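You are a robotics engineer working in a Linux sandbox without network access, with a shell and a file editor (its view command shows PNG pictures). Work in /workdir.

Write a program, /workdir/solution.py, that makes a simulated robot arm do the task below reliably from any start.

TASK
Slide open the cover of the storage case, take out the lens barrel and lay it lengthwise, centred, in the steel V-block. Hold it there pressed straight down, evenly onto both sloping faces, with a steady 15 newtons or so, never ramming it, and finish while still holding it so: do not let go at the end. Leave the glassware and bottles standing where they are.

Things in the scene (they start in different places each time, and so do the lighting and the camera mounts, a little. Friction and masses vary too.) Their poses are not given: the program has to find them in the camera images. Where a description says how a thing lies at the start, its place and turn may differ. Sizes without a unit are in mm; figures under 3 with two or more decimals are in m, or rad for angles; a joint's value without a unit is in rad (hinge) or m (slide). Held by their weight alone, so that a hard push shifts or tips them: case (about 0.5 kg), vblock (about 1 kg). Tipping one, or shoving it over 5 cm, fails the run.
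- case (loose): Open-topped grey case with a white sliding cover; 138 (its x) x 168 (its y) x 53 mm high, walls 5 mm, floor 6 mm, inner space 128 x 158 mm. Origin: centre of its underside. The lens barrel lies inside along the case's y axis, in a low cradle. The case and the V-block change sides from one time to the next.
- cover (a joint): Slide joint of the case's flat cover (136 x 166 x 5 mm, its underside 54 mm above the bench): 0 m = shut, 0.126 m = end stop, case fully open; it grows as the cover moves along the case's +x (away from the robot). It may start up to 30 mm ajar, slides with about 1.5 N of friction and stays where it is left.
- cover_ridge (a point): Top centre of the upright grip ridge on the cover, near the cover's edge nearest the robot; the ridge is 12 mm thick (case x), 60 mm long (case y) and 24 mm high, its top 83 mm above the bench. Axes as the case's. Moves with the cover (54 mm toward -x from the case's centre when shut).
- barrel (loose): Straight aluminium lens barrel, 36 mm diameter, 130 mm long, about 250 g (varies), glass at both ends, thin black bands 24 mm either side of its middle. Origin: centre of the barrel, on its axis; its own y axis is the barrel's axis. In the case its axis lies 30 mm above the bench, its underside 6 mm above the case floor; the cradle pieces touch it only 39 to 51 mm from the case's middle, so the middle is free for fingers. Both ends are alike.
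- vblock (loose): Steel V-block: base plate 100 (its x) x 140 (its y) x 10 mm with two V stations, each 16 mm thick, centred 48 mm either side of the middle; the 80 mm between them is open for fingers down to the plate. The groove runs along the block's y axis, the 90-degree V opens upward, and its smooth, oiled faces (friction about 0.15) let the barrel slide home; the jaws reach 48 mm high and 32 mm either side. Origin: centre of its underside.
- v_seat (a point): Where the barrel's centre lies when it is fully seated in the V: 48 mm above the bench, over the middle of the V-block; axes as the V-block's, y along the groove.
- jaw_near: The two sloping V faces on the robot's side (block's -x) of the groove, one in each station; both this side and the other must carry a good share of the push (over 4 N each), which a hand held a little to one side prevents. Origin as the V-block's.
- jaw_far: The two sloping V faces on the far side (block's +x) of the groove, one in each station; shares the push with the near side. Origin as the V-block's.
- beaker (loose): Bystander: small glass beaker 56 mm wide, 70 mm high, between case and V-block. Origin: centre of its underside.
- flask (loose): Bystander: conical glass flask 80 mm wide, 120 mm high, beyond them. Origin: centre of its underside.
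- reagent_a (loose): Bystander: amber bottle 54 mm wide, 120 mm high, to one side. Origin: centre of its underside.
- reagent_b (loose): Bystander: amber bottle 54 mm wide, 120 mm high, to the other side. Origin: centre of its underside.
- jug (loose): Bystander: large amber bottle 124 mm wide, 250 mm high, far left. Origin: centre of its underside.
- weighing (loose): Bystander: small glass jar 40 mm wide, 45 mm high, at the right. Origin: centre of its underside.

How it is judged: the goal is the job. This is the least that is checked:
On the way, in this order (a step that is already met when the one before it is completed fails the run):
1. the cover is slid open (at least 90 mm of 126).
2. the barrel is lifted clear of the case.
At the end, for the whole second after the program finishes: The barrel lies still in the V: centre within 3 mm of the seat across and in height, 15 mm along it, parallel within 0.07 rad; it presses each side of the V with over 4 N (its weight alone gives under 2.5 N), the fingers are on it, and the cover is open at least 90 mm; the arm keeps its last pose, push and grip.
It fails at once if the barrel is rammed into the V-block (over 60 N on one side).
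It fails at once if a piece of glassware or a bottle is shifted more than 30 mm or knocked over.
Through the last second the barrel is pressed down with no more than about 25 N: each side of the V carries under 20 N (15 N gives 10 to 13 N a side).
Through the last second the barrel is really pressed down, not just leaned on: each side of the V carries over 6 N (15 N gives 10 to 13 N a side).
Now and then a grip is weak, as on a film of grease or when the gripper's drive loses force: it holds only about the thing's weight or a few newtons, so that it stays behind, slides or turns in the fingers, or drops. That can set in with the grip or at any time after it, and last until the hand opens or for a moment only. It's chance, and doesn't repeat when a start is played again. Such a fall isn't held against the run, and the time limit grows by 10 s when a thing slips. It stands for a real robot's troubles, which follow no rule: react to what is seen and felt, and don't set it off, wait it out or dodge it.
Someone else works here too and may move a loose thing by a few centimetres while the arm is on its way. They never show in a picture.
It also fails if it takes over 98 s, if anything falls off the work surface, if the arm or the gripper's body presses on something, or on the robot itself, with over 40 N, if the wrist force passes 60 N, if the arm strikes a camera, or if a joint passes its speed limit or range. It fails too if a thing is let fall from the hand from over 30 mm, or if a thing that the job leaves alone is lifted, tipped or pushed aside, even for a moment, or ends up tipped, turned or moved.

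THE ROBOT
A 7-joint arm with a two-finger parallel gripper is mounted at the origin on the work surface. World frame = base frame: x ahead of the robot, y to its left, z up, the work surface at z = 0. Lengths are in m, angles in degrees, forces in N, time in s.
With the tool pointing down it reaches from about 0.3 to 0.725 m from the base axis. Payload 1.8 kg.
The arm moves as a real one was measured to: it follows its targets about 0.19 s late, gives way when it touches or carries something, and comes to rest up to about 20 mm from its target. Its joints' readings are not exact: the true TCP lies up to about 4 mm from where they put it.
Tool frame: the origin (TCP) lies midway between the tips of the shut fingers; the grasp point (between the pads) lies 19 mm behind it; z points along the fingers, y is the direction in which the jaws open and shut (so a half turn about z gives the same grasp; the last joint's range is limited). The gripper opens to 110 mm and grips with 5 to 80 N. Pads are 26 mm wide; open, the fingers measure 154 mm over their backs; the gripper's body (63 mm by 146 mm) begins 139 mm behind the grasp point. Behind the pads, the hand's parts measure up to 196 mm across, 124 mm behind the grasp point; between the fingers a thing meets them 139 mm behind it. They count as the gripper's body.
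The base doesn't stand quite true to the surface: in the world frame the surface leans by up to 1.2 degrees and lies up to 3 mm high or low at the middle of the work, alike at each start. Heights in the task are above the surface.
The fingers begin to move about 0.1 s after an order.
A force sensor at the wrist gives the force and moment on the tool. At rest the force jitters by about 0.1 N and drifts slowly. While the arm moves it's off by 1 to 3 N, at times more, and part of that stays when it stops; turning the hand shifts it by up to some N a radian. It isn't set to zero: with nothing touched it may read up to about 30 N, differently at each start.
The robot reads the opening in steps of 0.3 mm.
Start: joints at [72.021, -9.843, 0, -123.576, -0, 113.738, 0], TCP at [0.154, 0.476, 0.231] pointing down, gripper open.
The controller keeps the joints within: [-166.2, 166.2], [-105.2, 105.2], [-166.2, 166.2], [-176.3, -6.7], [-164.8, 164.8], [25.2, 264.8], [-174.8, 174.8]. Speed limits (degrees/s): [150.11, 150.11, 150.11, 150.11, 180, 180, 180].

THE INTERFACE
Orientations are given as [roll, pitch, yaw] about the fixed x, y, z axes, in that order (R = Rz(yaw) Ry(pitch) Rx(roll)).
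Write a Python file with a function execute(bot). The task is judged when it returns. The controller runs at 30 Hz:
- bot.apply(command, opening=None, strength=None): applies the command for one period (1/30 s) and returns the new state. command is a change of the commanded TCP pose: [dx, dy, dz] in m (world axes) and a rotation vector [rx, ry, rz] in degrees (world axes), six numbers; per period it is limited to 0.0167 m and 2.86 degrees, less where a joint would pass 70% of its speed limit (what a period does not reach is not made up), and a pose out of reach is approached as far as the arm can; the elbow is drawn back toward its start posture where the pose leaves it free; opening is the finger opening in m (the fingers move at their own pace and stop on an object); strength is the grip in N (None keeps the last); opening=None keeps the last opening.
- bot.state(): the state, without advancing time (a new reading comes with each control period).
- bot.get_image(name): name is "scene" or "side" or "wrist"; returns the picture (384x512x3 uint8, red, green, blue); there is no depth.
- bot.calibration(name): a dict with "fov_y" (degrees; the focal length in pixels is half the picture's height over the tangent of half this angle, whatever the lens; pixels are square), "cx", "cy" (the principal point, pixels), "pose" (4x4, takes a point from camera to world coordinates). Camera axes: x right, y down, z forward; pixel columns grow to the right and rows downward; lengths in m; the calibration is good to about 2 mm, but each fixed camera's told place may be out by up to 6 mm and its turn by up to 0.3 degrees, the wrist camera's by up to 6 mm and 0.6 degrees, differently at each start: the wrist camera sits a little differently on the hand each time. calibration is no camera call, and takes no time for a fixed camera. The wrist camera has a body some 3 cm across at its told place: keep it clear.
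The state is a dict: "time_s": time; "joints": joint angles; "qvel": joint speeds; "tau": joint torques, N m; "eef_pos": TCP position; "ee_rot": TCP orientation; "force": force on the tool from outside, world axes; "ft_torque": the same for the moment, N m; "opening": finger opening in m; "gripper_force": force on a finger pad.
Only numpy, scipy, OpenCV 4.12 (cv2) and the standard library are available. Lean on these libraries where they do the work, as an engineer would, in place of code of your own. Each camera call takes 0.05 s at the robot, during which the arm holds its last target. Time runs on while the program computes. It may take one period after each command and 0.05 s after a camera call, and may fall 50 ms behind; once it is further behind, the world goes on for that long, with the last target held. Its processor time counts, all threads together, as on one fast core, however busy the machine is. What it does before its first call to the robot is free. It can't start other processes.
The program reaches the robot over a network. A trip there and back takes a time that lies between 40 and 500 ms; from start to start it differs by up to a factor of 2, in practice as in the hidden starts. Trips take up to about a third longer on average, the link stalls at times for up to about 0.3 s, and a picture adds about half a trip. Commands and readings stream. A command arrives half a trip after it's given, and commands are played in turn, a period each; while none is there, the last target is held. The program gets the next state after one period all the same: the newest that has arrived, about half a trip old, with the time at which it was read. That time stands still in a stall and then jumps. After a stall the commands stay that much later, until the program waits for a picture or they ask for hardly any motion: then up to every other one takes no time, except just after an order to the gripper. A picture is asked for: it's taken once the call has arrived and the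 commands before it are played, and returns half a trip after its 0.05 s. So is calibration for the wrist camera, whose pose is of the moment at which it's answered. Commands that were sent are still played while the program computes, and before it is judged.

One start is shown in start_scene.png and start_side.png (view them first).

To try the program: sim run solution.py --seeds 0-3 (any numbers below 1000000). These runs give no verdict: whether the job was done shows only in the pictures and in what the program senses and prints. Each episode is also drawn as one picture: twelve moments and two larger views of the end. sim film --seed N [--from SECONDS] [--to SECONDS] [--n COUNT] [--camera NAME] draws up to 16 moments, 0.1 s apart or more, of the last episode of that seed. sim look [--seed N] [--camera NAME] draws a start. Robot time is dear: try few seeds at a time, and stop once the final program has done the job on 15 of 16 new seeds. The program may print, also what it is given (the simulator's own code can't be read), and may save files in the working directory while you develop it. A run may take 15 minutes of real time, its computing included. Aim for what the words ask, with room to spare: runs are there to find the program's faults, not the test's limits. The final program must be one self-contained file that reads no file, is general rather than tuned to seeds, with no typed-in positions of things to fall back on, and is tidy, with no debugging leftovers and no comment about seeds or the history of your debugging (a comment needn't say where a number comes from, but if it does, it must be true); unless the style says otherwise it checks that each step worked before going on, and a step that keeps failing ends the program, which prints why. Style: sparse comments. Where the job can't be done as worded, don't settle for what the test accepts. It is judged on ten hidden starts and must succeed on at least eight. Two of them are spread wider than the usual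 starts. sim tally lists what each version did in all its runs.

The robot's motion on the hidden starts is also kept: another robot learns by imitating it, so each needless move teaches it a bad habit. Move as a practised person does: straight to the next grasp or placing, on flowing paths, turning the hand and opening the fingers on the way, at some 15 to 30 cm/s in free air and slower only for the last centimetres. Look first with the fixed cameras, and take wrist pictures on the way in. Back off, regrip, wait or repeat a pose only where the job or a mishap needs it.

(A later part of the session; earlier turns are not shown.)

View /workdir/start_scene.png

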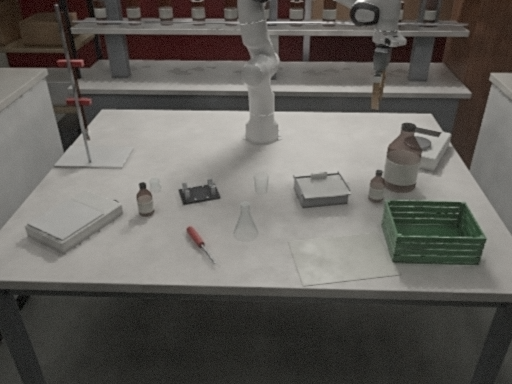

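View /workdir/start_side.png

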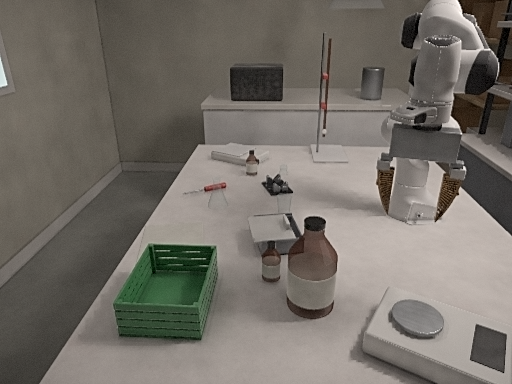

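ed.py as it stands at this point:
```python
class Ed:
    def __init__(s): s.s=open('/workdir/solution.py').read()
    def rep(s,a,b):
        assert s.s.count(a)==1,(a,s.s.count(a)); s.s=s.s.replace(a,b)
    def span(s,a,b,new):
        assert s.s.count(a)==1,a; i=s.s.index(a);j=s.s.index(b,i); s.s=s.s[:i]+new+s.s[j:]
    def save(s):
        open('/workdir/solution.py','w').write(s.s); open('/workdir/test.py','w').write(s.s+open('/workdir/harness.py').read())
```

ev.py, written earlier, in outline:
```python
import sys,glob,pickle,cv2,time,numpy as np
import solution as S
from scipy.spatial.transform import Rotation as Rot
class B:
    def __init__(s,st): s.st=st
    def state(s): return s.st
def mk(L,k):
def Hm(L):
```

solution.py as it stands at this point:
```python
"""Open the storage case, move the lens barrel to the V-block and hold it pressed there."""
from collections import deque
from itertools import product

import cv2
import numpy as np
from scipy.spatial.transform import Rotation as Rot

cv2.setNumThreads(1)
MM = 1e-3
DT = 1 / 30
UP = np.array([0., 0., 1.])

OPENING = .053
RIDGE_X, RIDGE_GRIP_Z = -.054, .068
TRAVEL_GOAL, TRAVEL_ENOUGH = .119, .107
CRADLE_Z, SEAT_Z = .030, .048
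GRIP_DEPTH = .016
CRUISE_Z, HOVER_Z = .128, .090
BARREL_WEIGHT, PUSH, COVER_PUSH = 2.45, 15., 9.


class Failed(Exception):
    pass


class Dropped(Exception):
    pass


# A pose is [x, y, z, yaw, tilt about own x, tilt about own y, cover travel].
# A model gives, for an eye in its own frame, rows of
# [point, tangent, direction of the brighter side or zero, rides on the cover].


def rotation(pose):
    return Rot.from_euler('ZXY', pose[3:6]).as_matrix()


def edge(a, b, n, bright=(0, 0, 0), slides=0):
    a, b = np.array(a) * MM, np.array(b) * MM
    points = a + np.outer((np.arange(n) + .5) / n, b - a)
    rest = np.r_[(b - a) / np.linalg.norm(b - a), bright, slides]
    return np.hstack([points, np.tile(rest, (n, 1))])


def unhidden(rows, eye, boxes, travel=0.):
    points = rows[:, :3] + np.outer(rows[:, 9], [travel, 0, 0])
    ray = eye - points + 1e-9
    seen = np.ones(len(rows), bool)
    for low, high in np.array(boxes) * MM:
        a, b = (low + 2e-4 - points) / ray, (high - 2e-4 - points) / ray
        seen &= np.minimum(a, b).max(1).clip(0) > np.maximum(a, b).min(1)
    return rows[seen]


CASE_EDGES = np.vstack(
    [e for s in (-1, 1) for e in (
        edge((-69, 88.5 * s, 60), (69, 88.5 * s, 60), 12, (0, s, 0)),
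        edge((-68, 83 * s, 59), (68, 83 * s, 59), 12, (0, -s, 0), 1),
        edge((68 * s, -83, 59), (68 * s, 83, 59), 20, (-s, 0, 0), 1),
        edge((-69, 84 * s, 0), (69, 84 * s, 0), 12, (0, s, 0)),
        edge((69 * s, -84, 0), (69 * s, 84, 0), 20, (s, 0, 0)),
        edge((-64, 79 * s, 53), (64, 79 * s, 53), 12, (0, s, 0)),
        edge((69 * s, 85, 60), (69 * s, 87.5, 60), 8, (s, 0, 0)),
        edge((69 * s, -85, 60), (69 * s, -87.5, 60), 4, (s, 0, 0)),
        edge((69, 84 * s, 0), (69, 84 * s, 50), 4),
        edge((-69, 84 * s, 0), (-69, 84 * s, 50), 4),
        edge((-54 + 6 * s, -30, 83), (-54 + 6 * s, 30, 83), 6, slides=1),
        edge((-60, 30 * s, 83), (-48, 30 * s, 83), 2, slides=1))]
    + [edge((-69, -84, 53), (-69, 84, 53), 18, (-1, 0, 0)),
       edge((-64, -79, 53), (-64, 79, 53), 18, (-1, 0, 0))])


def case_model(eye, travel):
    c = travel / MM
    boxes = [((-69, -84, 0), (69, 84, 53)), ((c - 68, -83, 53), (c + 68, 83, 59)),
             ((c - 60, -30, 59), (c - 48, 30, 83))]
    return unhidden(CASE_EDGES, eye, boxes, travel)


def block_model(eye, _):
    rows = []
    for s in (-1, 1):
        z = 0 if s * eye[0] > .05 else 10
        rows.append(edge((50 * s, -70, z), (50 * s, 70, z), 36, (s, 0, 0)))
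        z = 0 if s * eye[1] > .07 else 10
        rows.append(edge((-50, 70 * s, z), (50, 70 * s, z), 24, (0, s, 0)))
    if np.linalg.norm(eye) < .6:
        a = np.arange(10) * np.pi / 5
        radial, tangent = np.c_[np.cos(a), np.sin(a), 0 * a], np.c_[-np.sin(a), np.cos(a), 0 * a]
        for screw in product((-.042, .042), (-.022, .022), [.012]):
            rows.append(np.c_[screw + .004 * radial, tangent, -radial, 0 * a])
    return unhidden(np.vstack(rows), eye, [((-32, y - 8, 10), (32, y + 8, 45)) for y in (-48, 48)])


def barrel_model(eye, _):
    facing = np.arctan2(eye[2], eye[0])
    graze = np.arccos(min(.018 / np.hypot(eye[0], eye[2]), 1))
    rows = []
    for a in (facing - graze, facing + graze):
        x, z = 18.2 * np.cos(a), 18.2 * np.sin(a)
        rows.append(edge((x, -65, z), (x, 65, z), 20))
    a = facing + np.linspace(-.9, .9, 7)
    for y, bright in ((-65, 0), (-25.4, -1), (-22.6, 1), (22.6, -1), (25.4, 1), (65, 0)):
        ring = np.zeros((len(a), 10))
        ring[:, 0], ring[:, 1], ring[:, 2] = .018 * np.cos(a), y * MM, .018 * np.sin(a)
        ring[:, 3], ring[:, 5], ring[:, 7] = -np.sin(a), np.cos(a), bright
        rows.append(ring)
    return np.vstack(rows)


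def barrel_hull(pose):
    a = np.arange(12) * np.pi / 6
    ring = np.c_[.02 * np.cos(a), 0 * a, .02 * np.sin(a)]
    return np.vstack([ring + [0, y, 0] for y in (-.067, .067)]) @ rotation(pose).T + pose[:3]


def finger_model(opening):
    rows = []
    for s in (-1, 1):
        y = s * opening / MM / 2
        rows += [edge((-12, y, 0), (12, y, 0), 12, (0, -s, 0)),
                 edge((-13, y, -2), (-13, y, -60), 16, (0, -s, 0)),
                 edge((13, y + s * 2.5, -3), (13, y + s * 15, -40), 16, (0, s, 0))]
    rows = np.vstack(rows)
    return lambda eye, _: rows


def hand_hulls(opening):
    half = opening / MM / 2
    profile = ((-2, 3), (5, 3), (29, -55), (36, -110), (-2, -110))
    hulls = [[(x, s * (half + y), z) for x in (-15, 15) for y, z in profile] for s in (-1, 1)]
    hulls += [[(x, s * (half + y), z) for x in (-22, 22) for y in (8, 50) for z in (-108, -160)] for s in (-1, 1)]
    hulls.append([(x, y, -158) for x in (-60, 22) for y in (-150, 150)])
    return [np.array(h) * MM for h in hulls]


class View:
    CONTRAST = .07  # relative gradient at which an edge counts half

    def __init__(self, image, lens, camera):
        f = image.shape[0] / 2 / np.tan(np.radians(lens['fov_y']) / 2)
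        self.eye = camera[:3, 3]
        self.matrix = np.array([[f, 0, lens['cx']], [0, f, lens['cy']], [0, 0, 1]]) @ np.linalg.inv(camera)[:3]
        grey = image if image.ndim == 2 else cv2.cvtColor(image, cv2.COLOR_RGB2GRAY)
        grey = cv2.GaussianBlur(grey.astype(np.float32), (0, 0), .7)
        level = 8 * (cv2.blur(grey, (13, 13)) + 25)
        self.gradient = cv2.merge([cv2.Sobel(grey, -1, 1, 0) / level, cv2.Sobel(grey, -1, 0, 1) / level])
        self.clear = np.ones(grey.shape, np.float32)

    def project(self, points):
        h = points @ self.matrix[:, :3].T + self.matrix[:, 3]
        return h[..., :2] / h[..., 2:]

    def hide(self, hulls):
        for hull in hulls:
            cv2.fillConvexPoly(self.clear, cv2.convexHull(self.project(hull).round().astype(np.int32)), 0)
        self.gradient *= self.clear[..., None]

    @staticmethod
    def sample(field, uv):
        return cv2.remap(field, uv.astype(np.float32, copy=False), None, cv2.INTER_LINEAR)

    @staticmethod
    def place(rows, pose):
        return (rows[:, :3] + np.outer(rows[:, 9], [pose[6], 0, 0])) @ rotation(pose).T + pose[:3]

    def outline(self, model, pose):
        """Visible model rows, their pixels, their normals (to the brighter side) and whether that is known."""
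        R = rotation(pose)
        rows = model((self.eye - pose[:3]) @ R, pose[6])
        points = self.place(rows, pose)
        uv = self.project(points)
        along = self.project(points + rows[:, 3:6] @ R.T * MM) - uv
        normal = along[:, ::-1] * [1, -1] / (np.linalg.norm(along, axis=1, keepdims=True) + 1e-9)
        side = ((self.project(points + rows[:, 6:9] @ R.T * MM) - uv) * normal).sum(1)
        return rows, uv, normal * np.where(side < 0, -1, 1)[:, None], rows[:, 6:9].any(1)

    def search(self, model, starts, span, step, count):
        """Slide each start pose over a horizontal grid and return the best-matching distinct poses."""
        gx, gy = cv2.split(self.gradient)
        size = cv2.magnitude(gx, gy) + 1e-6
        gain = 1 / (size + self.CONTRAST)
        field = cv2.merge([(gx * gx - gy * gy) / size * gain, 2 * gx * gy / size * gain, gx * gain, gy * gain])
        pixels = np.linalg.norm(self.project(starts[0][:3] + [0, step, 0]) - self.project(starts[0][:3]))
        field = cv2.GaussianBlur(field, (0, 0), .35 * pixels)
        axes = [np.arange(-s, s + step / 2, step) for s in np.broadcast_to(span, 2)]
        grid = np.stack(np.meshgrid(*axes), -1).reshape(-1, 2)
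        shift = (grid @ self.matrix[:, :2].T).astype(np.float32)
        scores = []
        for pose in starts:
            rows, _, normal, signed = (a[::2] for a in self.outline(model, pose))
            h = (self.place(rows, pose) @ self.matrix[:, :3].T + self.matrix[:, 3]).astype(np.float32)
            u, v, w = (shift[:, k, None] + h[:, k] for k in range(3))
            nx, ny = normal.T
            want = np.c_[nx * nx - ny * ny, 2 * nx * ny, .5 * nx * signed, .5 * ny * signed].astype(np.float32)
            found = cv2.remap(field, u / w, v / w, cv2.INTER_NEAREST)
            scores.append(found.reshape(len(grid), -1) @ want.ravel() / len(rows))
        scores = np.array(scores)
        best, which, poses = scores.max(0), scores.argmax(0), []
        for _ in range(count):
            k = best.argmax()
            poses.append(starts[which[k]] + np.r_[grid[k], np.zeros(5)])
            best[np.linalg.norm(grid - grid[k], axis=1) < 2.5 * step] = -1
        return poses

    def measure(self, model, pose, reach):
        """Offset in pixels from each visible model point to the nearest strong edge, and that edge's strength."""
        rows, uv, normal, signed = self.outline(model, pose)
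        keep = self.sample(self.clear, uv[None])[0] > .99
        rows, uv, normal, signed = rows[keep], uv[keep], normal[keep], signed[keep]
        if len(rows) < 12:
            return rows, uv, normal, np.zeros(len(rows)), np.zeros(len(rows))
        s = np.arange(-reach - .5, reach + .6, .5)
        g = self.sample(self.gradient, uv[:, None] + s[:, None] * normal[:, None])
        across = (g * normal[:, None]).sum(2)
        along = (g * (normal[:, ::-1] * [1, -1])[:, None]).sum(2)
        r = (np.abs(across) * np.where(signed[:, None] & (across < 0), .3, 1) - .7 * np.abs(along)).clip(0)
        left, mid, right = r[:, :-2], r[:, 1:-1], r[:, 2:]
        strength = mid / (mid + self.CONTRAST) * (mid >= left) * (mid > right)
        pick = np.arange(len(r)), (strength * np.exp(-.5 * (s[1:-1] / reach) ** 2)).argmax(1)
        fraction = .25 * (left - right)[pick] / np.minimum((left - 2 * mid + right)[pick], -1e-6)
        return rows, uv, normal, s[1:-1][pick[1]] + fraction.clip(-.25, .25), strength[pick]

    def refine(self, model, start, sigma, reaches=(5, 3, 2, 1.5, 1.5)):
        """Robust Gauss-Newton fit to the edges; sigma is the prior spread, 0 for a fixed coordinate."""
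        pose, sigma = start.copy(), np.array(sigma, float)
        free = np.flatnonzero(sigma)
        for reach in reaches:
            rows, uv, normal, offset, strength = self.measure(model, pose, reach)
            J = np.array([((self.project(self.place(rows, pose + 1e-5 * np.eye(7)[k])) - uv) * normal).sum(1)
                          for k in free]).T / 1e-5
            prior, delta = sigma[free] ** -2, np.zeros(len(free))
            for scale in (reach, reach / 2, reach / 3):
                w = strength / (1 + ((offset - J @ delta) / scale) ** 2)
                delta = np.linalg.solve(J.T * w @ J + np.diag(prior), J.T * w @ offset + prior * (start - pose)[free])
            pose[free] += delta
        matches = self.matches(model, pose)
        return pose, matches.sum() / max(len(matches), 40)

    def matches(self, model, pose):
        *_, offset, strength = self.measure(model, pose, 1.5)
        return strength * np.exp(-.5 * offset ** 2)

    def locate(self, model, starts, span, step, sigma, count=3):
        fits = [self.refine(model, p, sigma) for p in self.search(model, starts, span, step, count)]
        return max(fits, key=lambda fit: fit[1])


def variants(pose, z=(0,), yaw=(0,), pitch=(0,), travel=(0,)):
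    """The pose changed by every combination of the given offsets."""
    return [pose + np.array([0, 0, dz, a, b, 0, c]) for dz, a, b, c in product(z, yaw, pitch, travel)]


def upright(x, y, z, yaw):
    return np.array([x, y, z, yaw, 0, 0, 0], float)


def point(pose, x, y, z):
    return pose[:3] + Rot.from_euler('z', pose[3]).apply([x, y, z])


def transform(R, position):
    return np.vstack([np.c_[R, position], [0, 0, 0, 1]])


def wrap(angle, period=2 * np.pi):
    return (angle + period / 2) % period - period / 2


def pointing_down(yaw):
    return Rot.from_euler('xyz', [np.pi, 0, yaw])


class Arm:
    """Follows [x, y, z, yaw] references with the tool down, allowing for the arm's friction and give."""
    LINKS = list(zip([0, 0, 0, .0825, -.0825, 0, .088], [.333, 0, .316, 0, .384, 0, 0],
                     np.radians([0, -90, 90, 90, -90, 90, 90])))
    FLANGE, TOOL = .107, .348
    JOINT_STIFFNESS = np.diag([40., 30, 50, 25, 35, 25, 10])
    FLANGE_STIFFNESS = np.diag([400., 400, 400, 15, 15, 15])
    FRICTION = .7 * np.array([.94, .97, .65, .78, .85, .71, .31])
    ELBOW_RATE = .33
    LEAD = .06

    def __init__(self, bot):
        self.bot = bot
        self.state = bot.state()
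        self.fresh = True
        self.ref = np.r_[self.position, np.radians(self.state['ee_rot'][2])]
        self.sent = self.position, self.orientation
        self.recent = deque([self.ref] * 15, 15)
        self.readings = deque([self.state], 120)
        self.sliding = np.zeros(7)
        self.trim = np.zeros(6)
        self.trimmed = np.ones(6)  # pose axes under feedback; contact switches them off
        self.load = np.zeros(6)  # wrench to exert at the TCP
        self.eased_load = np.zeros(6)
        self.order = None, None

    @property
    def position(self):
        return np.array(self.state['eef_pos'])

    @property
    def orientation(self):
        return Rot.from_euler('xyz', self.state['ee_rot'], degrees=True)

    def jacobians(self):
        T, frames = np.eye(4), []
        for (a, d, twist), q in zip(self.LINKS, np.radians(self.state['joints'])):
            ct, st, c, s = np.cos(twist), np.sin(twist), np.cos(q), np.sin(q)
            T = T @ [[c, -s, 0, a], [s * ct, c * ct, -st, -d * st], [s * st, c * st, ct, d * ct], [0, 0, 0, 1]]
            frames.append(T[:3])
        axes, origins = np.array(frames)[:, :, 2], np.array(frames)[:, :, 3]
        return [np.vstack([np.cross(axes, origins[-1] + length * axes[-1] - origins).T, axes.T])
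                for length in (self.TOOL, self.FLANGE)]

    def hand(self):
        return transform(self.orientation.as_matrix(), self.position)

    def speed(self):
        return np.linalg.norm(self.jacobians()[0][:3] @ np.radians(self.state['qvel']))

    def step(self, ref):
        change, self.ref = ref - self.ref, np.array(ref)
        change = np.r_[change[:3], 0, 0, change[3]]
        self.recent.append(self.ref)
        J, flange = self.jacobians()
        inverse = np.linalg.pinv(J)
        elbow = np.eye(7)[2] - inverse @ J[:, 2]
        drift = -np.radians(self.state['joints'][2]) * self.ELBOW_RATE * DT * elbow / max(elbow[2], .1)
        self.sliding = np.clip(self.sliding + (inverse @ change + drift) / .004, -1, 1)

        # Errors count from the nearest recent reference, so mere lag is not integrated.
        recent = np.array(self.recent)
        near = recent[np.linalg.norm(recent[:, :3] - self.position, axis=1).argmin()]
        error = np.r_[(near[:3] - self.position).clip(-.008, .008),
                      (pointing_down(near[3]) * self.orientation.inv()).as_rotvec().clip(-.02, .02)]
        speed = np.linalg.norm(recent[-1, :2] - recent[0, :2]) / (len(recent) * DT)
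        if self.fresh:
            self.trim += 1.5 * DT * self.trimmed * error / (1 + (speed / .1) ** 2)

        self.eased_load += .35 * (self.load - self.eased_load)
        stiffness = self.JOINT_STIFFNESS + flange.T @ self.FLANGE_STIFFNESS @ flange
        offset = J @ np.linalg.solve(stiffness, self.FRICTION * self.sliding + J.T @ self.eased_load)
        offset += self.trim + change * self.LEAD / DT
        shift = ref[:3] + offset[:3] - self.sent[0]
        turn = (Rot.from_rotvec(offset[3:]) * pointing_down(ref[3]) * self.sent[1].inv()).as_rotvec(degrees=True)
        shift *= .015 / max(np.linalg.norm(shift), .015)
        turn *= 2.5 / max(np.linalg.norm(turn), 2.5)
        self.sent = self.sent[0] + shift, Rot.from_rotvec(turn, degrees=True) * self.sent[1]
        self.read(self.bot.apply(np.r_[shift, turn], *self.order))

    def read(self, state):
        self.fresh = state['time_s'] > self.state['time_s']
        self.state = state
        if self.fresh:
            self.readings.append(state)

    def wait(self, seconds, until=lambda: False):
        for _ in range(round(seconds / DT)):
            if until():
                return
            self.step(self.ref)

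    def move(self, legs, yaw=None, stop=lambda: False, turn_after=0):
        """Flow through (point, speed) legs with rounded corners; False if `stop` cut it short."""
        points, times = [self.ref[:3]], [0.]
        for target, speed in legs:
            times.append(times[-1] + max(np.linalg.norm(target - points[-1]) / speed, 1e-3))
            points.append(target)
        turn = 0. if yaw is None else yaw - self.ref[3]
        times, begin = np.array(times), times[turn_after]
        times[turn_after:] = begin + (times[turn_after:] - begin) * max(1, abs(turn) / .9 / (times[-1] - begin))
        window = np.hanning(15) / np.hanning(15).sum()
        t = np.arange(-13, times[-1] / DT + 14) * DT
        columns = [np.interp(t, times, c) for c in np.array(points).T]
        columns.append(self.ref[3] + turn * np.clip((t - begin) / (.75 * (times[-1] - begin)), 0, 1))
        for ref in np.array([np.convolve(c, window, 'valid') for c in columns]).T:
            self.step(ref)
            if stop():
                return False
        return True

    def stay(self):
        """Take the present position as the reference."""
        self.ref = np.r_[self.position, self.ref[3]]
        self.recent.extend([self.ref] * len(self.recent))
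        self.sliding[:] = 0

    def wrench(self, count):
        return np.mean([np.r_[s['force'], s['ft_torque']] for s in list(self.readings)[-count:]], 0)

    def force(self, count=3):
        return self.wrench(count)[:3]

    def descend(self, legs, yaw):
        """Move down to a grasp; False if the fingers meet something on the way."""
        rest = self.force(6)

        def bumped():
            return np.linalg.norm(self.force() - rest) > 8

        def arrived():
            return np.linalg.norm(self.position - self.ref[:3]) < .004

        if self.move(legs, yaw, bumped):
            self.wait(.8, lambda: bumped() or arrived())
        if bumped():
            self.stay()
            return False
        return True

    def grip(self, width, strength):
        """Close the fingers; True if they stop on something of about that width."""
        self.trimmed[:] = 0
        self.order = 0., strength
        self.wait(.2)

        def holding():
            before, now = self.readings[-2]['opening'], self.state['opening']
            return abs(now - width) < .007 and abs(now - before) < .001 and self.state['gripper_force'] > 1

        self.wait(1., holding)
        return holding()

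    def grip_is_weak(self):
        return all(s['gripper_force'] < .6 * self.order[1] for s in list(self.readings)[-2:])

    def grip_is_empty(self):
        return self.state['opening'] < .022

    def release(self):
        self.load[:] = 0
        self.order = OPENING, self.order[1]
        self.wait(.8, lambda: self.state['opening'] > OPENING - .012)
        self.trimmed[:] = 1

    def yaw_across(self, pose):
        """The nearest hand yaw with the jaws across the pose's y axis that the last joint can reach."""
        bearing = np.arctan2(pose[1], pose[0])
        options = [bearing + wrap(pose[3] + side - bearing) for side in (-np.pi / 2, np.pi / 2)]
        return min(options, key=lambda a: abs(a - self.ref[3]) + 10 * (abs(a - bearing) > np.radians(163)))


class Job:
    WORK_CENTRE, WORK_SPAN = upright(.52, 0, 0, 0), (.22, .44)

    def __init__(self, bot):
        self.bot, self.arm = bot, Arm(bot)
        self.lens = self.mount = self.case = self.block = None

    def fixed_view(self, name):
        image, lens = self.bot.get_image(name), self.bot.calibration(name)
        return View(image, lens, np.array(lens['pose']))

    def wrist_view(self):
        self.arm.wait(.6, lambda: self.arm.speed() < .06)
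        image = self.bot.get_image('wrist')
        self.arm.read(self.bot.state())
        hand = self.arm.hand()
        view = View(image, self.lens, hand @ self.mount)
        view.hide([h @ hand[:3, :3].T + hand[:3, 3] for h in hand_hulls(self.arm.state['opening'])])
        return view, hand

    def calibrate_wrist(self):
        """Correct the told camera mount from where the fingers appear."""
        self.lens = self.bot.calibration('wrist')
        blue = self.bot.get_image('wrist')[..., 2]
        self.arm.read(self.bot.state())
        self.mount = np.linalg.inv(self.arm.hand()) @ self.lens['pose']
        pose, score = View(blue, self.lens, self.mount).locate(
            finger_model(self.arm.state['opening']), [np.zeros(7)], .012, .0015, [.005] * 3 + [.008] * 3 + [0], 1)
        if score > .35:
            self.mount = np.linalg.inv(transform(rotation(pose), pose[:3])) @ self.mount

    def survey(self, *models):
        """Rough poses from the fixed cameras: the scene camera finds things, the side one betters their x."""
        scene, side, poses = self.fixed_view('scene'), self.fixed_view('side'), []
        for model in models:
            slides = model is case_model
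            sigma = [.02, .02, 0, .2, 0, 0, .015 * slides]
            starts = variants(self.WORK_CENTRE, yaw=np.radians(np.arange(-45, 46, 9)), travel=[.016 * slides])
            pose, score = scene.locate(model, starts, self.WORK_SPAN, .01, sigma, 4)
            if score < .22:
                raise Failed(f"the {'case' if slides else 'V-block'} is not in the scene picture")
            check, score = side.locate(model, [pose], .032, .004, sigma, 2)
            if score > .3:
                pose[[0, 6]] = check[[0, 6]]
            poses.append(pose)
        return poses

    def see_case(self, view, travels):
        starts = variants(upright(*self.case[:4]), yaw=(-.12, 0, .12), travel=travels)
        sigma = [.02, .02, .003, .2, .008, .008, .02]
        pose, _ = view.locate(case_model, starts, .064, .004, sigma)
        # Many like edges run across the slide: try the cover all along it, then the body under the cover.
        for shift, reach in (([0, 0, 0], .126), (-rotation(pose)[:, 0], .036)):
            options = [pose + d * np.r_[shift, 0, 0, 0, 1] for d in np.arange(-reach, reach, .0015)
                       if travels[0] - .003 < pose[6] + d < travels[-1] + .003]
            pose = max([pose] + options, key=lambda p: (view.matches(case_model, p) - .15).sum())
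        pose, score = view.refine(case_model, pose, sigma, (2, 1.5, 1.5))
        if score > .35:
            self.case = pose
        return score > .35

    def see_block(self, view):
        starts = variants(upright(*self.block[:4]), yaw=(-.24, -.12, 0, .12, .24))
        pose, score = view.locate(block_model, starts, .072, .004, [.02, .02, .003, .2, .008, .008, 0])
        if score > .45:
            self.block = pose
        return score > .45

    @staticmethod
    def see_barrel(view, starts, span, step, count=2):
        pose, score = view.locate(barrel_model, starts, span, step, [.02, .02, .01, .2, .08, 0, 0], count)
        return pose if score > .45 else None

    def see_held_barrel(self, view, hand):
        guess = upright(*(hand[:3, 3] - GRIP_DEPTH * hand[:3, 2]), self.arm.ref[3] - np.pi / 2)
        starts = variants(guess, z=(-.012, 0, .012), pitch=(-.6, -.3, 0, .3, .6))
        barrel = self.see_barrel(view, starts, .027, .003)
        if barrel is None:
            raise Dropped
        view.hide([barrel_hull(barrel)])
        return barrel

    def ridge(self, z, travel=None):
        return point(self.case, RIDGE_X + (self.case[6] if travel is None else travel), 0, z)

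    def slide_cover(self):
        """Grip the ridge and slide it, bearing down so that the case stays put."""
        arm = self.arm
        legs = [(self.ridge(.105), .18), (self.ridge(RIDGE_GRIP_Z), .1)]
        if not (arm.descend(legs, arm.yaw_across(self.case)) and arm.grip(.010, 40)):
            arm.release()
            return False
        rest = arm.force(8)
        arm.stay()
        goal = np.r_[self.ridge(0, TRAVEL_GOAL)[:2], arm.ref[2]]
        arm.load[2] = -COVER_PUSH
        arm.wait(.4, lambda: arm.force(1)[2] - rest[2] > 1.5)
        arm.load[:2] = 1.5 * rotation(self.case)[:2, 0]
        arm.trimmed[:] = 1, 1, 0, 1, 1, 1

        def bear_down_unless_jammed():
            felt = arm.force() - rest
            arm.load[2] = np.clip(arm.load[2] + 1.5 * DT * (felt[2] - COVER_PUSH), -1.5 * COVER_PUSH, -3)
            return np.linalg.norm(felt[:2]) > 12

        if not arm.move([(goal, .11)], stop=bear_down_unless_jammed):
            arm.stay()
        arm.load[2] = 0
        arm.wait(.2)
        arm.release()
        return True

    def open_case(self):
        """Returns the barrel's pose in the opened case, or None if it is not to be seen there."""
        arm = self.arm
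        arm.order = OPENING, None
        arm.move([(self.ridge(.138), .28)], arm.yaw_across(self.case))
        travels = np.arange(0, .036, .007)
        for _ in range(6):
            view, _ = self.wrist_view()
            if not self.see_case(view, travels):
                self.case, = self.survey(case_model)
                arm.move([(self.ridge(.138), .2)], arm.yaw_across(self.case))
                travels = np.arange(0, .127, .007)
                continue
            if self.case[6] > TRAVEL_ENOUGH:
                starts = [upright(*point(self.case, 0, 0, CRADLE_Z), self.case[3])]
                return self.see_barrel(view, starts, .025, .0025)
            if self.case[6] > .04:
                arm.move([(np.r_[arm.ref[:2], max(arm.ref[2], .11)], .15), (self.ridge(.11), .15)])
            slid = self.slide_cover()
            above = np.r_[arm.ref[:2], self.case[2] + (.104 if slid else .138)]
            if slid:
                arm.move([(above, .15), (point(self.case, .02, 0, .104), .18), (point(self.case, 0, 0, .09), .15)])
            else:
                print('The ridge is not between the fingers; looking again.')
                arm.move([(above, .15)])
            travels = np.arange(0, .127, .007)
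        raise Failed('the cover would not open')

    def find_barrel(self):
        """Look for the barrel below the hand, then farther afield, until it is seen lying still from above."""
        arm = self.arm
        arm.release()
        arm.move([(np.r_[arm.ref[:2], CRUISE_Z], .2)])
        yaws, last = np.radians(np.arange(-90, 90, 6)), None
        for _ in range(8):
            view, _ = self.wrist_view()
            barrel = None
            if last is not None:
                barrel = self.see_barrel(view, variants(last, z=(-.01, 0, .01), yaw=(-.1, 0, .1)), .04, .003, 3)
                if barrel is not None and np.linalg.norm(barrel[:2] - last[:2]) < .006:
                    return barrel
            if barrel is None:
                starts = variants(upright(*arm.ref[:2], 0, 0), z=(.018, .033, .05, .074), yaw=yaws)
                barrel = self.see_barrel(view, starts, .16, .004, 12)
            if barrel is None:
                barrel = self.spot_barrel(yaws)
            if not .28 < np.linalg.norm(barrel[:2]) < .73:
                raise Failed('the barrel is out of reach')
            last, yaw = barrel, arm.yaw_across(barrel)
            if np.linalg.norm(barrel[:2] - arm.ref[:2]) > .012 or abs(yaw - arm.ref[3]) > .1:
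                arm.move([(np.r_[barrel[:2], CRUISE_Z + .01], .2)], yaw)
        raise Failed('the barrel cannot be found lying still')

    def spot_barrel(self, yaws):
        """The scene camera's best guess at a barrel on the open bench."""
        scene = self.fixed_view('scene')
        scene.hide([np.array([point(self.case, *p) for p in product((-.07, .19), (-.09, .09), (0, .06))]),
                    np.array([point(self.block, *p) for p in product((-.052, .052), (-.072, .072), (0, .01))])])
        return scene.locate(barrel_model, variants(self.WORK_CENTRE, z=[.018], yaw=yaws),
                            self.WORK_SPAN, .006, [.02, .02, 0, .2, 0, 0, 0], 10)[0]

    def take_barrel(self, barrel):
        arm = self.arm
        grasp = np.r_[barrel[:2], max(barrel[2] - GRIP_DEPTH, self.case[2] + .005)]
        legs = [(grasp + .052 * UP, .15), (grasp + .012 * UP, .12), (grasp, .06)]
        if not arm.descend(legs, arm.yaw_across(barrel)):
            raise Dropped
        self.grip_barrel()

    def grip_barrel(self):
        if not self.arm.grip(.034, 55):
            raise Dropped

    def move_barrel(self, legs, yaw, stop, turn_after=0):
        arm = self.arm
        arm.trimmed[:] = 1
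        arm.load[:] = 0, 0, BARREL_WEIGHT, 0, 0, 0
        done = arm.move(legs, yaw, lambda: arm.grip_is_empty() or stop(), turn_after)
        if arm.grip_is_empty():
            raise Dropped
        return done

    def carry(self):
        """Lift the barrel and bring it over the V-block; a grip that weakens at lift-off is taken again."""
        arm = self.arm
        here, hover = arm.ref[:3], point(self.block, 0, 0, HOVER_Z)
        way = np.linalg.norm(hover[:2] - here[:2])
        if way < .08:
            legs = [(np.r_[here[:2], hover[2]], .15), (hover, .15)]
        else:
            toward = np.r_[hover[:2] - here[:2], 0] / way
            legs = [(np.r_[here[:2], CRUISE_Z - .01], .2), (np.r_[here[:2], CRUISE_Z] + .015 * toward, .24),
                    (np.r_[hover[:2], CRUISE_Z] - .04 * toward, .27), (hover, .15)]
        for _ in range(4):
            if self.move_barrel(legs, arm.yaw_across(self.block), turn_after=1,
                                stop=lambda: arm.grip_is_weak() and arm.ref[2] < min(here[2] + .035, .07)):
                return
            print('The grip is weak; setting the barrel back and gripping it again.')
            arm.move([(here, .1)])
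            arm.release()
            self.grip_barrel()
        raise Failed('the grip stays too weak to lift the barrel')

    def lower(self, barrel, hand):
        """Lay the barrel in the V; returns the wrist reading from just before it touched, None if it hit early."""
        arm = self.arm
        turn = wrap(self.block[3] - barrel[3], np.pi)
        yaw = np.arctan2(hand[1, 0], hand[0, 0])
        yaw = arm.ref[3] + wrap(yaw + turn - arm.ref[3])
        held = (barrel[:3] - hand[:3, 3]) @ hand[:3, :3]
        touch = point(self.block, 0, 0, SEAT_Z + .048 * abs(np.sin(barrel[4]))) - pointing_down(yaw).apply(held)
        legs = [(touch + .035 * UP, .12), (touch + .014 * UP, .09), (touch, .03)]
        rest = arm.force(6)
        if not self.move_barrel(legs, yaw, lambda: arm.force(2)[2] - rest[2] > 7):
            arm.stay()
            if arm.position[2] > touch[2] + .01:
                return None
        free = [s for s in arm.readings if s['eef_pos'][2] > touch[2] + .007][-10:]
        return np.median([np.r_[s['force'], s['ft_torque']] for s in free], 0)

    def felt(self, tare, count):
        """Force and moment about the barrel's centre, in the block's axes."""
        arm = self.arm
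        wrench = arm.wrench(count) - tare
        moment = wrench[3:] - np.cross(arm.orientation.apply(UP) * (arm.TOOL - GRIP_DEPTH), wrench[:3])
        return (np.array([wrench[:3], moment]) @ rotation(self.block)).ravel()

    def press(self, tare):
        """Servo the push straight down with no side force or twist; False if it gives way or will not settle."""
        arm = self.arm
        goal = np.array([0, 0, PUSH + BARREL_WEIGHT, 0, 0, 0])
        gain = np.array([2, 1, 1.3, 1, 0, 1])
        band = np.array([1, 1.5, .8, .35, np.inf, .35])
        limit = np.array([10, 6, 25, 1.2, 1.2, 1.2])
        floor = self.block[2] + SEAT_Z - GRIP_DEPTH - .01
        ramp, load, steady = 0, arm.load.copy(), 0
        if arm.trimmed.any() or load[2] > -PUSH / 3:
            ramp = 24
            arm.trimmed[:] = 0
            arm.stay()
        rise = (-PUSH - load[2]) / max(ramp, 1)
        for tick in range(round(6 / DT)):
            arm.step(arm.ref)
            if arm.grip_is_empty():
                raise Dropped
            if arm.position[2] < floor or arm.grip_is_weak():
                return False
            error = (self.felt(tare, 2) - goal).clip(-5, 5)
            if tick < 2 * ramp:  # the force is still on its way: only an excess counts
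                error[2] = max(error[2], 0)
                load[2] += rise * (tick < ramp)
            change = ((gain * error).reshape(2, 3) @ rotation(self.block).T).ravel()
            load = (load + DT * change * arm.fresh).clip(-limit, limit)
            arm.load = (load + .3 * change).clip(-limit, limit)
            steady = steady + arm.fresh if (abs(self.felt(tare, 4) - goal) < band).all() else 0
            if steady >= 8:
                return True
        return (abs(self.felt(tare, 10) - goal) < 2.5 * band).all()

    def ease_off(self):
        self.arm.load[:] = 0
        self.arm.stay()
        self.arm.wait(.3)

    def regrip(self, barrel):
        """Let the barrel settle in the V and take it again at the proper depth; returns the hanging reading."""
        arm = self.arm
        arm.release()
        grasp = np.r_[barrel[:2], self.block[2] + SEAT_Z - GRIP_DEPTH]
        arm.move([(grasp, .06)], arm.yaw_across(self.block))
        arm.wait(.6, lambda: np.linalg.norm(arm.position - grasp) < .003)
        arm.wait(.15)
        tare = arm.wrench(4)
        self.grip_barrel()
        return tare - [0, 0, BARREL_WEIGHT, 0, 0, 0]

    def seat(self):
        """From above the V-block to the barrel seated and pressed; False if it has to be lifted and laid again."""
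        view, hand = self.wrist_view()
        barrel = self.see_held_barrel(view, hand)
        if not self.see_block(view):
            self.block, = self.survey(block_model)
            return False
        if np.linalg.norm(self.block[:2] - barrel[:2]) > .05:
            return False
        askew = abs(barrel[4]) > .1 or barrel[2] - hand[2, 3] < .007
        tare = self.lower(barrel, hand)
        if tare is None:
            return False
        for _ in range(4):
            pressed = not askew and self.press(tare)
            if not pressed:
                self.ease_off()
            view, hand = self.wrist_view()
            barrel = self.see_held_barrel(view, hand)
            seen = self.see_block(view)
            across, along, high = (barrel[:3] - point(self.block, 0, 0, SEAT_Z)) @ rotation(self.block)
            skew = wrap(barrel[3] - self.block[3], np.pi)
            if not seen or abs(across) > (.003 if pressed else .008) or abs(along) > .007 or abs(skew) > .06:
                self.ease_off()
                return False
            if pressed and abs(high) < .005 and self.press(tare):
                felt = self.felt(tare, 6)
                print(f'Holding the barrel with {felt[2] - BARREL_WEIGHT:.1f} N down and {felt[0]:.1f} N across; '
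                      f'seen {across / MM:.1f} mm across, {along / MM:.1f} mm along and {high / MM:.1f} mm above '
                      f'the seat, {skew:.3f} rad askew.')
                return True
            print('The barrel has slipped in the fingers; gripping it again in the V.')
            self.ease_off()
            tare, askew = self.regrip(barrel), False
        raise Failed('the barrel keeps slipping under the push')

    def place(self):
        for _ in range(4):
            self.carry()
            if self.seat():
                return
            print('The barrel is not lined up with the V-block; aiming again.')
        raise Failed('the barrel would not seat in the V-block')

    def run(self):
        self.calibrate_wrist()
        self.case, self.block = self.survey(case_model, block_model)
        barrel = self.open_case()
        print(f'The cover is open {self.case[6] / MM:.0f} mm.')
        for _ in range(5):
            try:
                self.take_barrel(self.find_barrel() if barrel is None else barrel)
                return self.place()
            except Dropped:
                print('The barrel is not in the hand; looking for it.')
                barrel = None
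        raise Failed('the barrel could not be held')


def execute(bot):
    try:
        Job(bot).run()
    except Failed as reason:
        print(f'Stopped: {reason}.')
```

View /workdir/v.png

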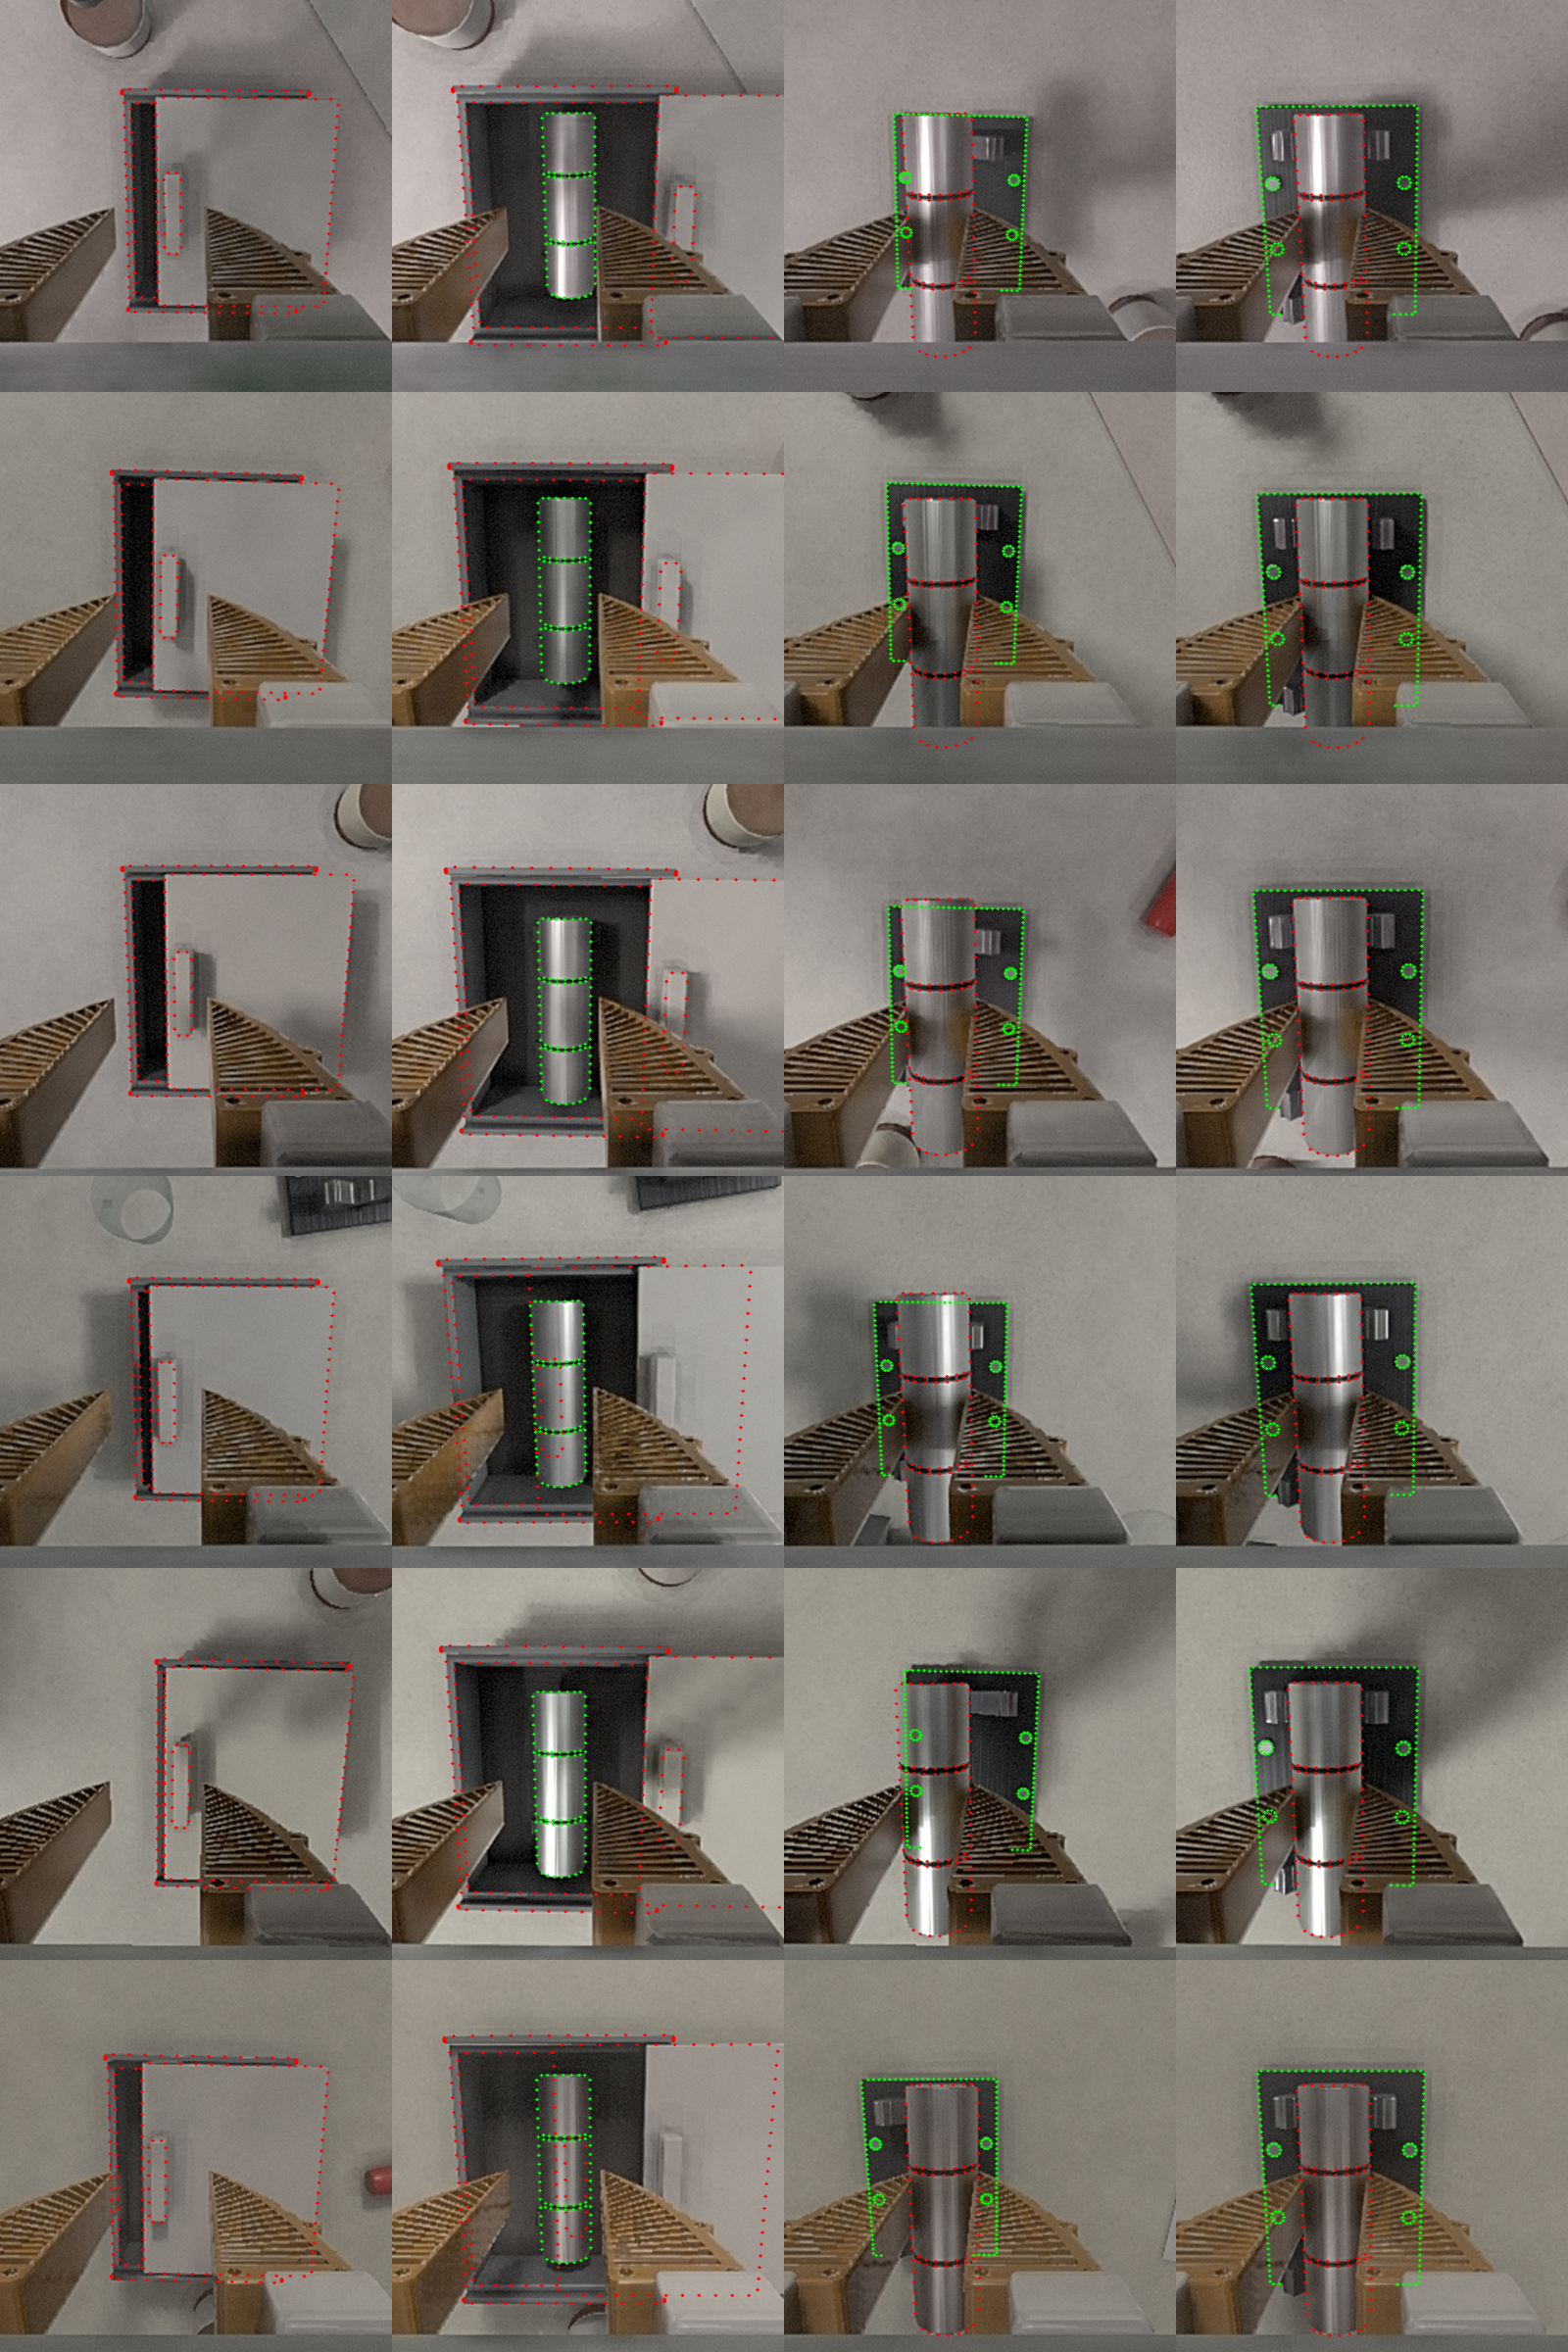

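```bash
cd /workdir; python3 - <<'E'
from ed import Ed
e=Ed()
e.rep("    a = facing + np.linspace(-.9, .9, 7)\n    for y, bright in ((-65, 0), (-25.4, -1), (-22.6, 1), (22.6, -1), (25.4, 1), (65, 0)):\n","    for y, bright in ((-65, 0), (-25.4, -1), (-22.6, 1), (22.6, -1), (25.4, 1), (65, 0)):\n        a = facing + np.linspace(-.9, .9, 12 if bright else 6)\n")
e.rep("deque([self.ref] * 15, 15)","deque([self.ref] * 22, 22)")
e.rep("""        speed = np.linalg.norm(recent[-1, :2] - recent[0, :2]) / (len(recent) * DT)
""","""        speed = max(np.linalg.norm(recent[-1, :2] - recent[-13, :2]) / (12 * DT),
                    np.linalg.norm(J[:2] @ np.radians(self.state['qvel'])))
""")
e.span("    @staticmethod\n    def see_barrel","    def ridge(","""    @staticmethod
    def see_barrel(view, starts, span, step, count=2, least=.35):
        pose, score = view.locate(barrel_model, starts, span, step, [.02, .02, .01, .2, .08, 0, 0], count)
        return pose if score > least else None

    def see_held_barrel(self, view, hand):
        if self.arm.grip_is_empty():
            raise Dropped
        guess = upright(*(hand[:3, 3] - GRIP_DEPTH * hand[:3, 2]), self.arm.ref[3] - np.pi / 2)
        starts = variants(guess, z=(-.012, 0, .012), pitch=(-.6, -.3, 0, .3, .6))
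        barrel = self.see_barrel(view, starts, .027, .003)
        if barrel is None:  # the fingers still feel it, so a poor picture is no reason to let go
            barrel = guess
        view.hide([barrel_hull(barrel)])
        return barrel

""")
e.span("            if barrel is None:\n                starts = variants(upright(*arm.ref[:2]","            if barrel is None:\n                barrel = self.spot","""            starts = variants(upright(*arm.ref[:2], 0, 0), z=(.018, .033, .05, .074), yaw=yaws)
            for span in (.04, .16):
                if barrel is None:
                    barrel = self.see_barrel(view, starts, span, .004, 6, least=.46)
""")
e.rep("yaw=(-.1, 0, .1)), .04, .003, 3)","yaw=(-.1, 0, .1)), .04, .003, 3, .46)")
e.save()
E
cat > t12.py <<'E'
from ev import *
for f in sorted(glob.glob('logs/*')):
    L=pickle.load(open(f,'rb'));o=[]
    for k,n,p,s,_ in L['fits']:
        if n=='barrel_model':
            v,hand,st=mk(L,k);q,sc=v.refine(S.barrel_model,p,[.02,.02,.01,.2,.08,0,0]);o.append((k,round(s,2),round(sc,2)))
    v,hand,st=mk(L,3);P=v.search(S.barrel_model,S.variants(S.upright(*hand[:2,3],0,0),z=(.018,.033,.05,.074),yaw=np.radians(np.arange(-90,90,6))),.16,.004,6)
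    print(f,np.array(o).round(2).tolist(),'false',round(max(v.refine(S.barrel_model,p,[.02,.02,.01,.2,.08,0,0])[1] for p in P),2))
E
python3 t12.py
cat >> harness.py <<'E'

def inject(j):
    mode = open('/workdir/mode').read().split()
    if not mode: return
    bot = j.bot; st = {'n': 0, 'phase': ''}
    class W:
        def __getattr__(s, k): return getattr(bot, k)
        def apply(s, c, o=None, g=None):
            a = j.arm
            held = a.order == (0., 55) and not a.grip_is_empty()
            if mode[0] == 'drop' and held and st['n'] == 0 and np.linalg.norm(a.ref[:2] - j.block[:2]) < float(mode[1]) * np.linalg.norm(j.case[:2] - j.block[:2]) and a.ref[2] > .08: st['n'] = 1
            if mode[0] == 'drop' and 0 < st['n'] < 6: st['n'] += 1; o = .045
            if mode[0] == 'grease':
                if st['n'] == 0 and a.load[2] < -10 and held: st['n'] = 1
                if st['n'] == 1 and a.order[0] > 0: st['n'] = 2
                if st['n'] == 1:
                    r = dict(bot.apply(c, o, 5)); r['gripper_force'] = 55; return r
            return bot.apply(c, o, g)
        def state(s):
            r = dict(bot.state())
            if mode[0] == 'grease' and st['n'] == 1: r['gripper_force'] = 55
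            return r
    j.bot = j.arm.bot = W()
    if mode[0] == 'shift':
        sb, sc = j.see_block, j.see_case; d = np.r_[float(mode[1]), float(mode[2]), 0, 0, 0, 0, 0]
        def b(v):
            r = sb(v); j.see_block = sb; j.block = j.block + d; return r
        def c(v, t):
            r = sc(v, t); j.see_case = sc; j.case = j.case + d; return r
        j.see_block, j.see_case = b, c
E
python3 -c "from ed import Ed; Ed().save()"; mkdir -p old; mv logs/* old/
echo "drop .35" > mode; sim run test.py --seeds 10; echo "grease" > mode; sim run test.py --seeds 11; echo "shift .026 .008" > mode; sim run test.py --seeds 12; echo "drop .02" > mode; sim run test.py --seeds 13
```

```text
logs/14469.pkl [[4.0, 0.68, 0.68], [5.0, 0.58, 0.62], [6.0, 0.68, 0.69]] false 0.43
logs/31498.pkl [[4.0, 0.72, 0.72], [5.0, 0.64, 0.67], [6.0, 0.72, 0.73]] false 0.34
logs/4692.pkl [[4.0, 0.61, 0.63], [5.0, 0.72, 0.73], [6.0, 0.75, 0.75]] false 0.35
logs/5818.pkl [[4.0, 0.48, 0.52], [5.0, 0.66, 0.67], [6.0, 0.6, 0.63]] false 0.25
logs/67.pkl [[4.0, 0.7, 0.71], [5.0, 0.62, 0.65], [6.0, 0.72, 0.74]] false 0.34
logs/92443.pkl [[4.0, 0.75, 0.75], [5.0, 0.62, 0.66], [6.0, 0.74, 0.75]] false 0.36
seed 10: ran (32.28 s, 0.84 s of it while the program computed)
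  peaks (forces smoothed over 0.04 s; joint_speed as a share of its limit): {'wrist_N': 14.97, 'joint_speed': 0.31}
  printed:
    The cover is open 121 mm.
    The barrel is not in the hand; looking for it.
    The barrel has slipped in the fingers; gripping it again in the V.
    Holding the barrel with 14.7 N down and 0.0 N across; seen -0.0 mm across, 0.9 mm along and -1.3 mm above the seat, -0.002 rad askew.
    done at 29.7; force change after [-0.2  0.   0.3]
    log 1506
seed 10 drawn, picture: /workdir/pics/film_27_10.png
1 run
seed 11: ran (28.03 s, 0.29 s of it while the program computed)
  peaks (forces smoothed over 0.04 s; joint_speed as a share of its limit): {'wrist_N': 14.76, 'joint_speed': 0.28}
  printed:
    The cover is open 122 mm.
    The barrel has slipped in the fingers; gripping it again in the V.
    Holding the barrel with 14.6 N down and 0.1 N across; seen 0.3 mm across, 3.4 mm along and 2.0 mm above the seat, -0.000 rad askew.
    done at 25.4; force change after [-0.2 -0.   0.3]
    log 93092
seed 11 drawn, picture: /workdir/pics/film_28_11.png
1 run
seed 12: ran (26.62 s, 0.33 s of it while the program computed)
  peaks (forces smoothed over 0.04 s; joint_speed as a share of its limit): {'wrist_N': 20.11, 'joint_speed': 0.29}
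  printed:
    The ridge is not between the fingers; looking again.
    The cover is open 120 mm.
    The barrel is not lined up with the V-block; aiming again.
    Holding the barrel with 15.0 N down and 0.0 N across; seen 0.4 mm across, -3.9 mm along and 0.7 mm above the seat, 0.001 rad askew.
    done at 24.1; force change after [-0.  -0.1  0.3]
    log 4932
seed 12 drawn, picture: /workdir/pics/film_29_12.png
1 run
seed 13: ran (37.54 s, 0.61 s of it while the program computed)
  peaks (forces smoothed over 0.04 s; joint_speed as a share of its limit): {'wrist_N': 15.18, 'joint_speed': 0.39}; upsets: ['vblock was moved 32 mm at 2.4 s']
  printed:
    The ridge is not between the fingers; looking again.
    The cover is open 121 mm.
    The barrel is not in the hand; looking for it.
    The barrel has slipped in the fingers; gripping it again in the V.
    Holding the barrel with 15.2 N down and -0.3 N across; seen 0.1 mm across, -3.6 mm along and 0.3 mm above the seat, 0.001 rad askew.
    done at 35.0; force change after [ 0.3  0.3 -0.1]
    log 22550
seed 13 drawn, picture: /workdir/pics/film_30_13.png
1 run
```

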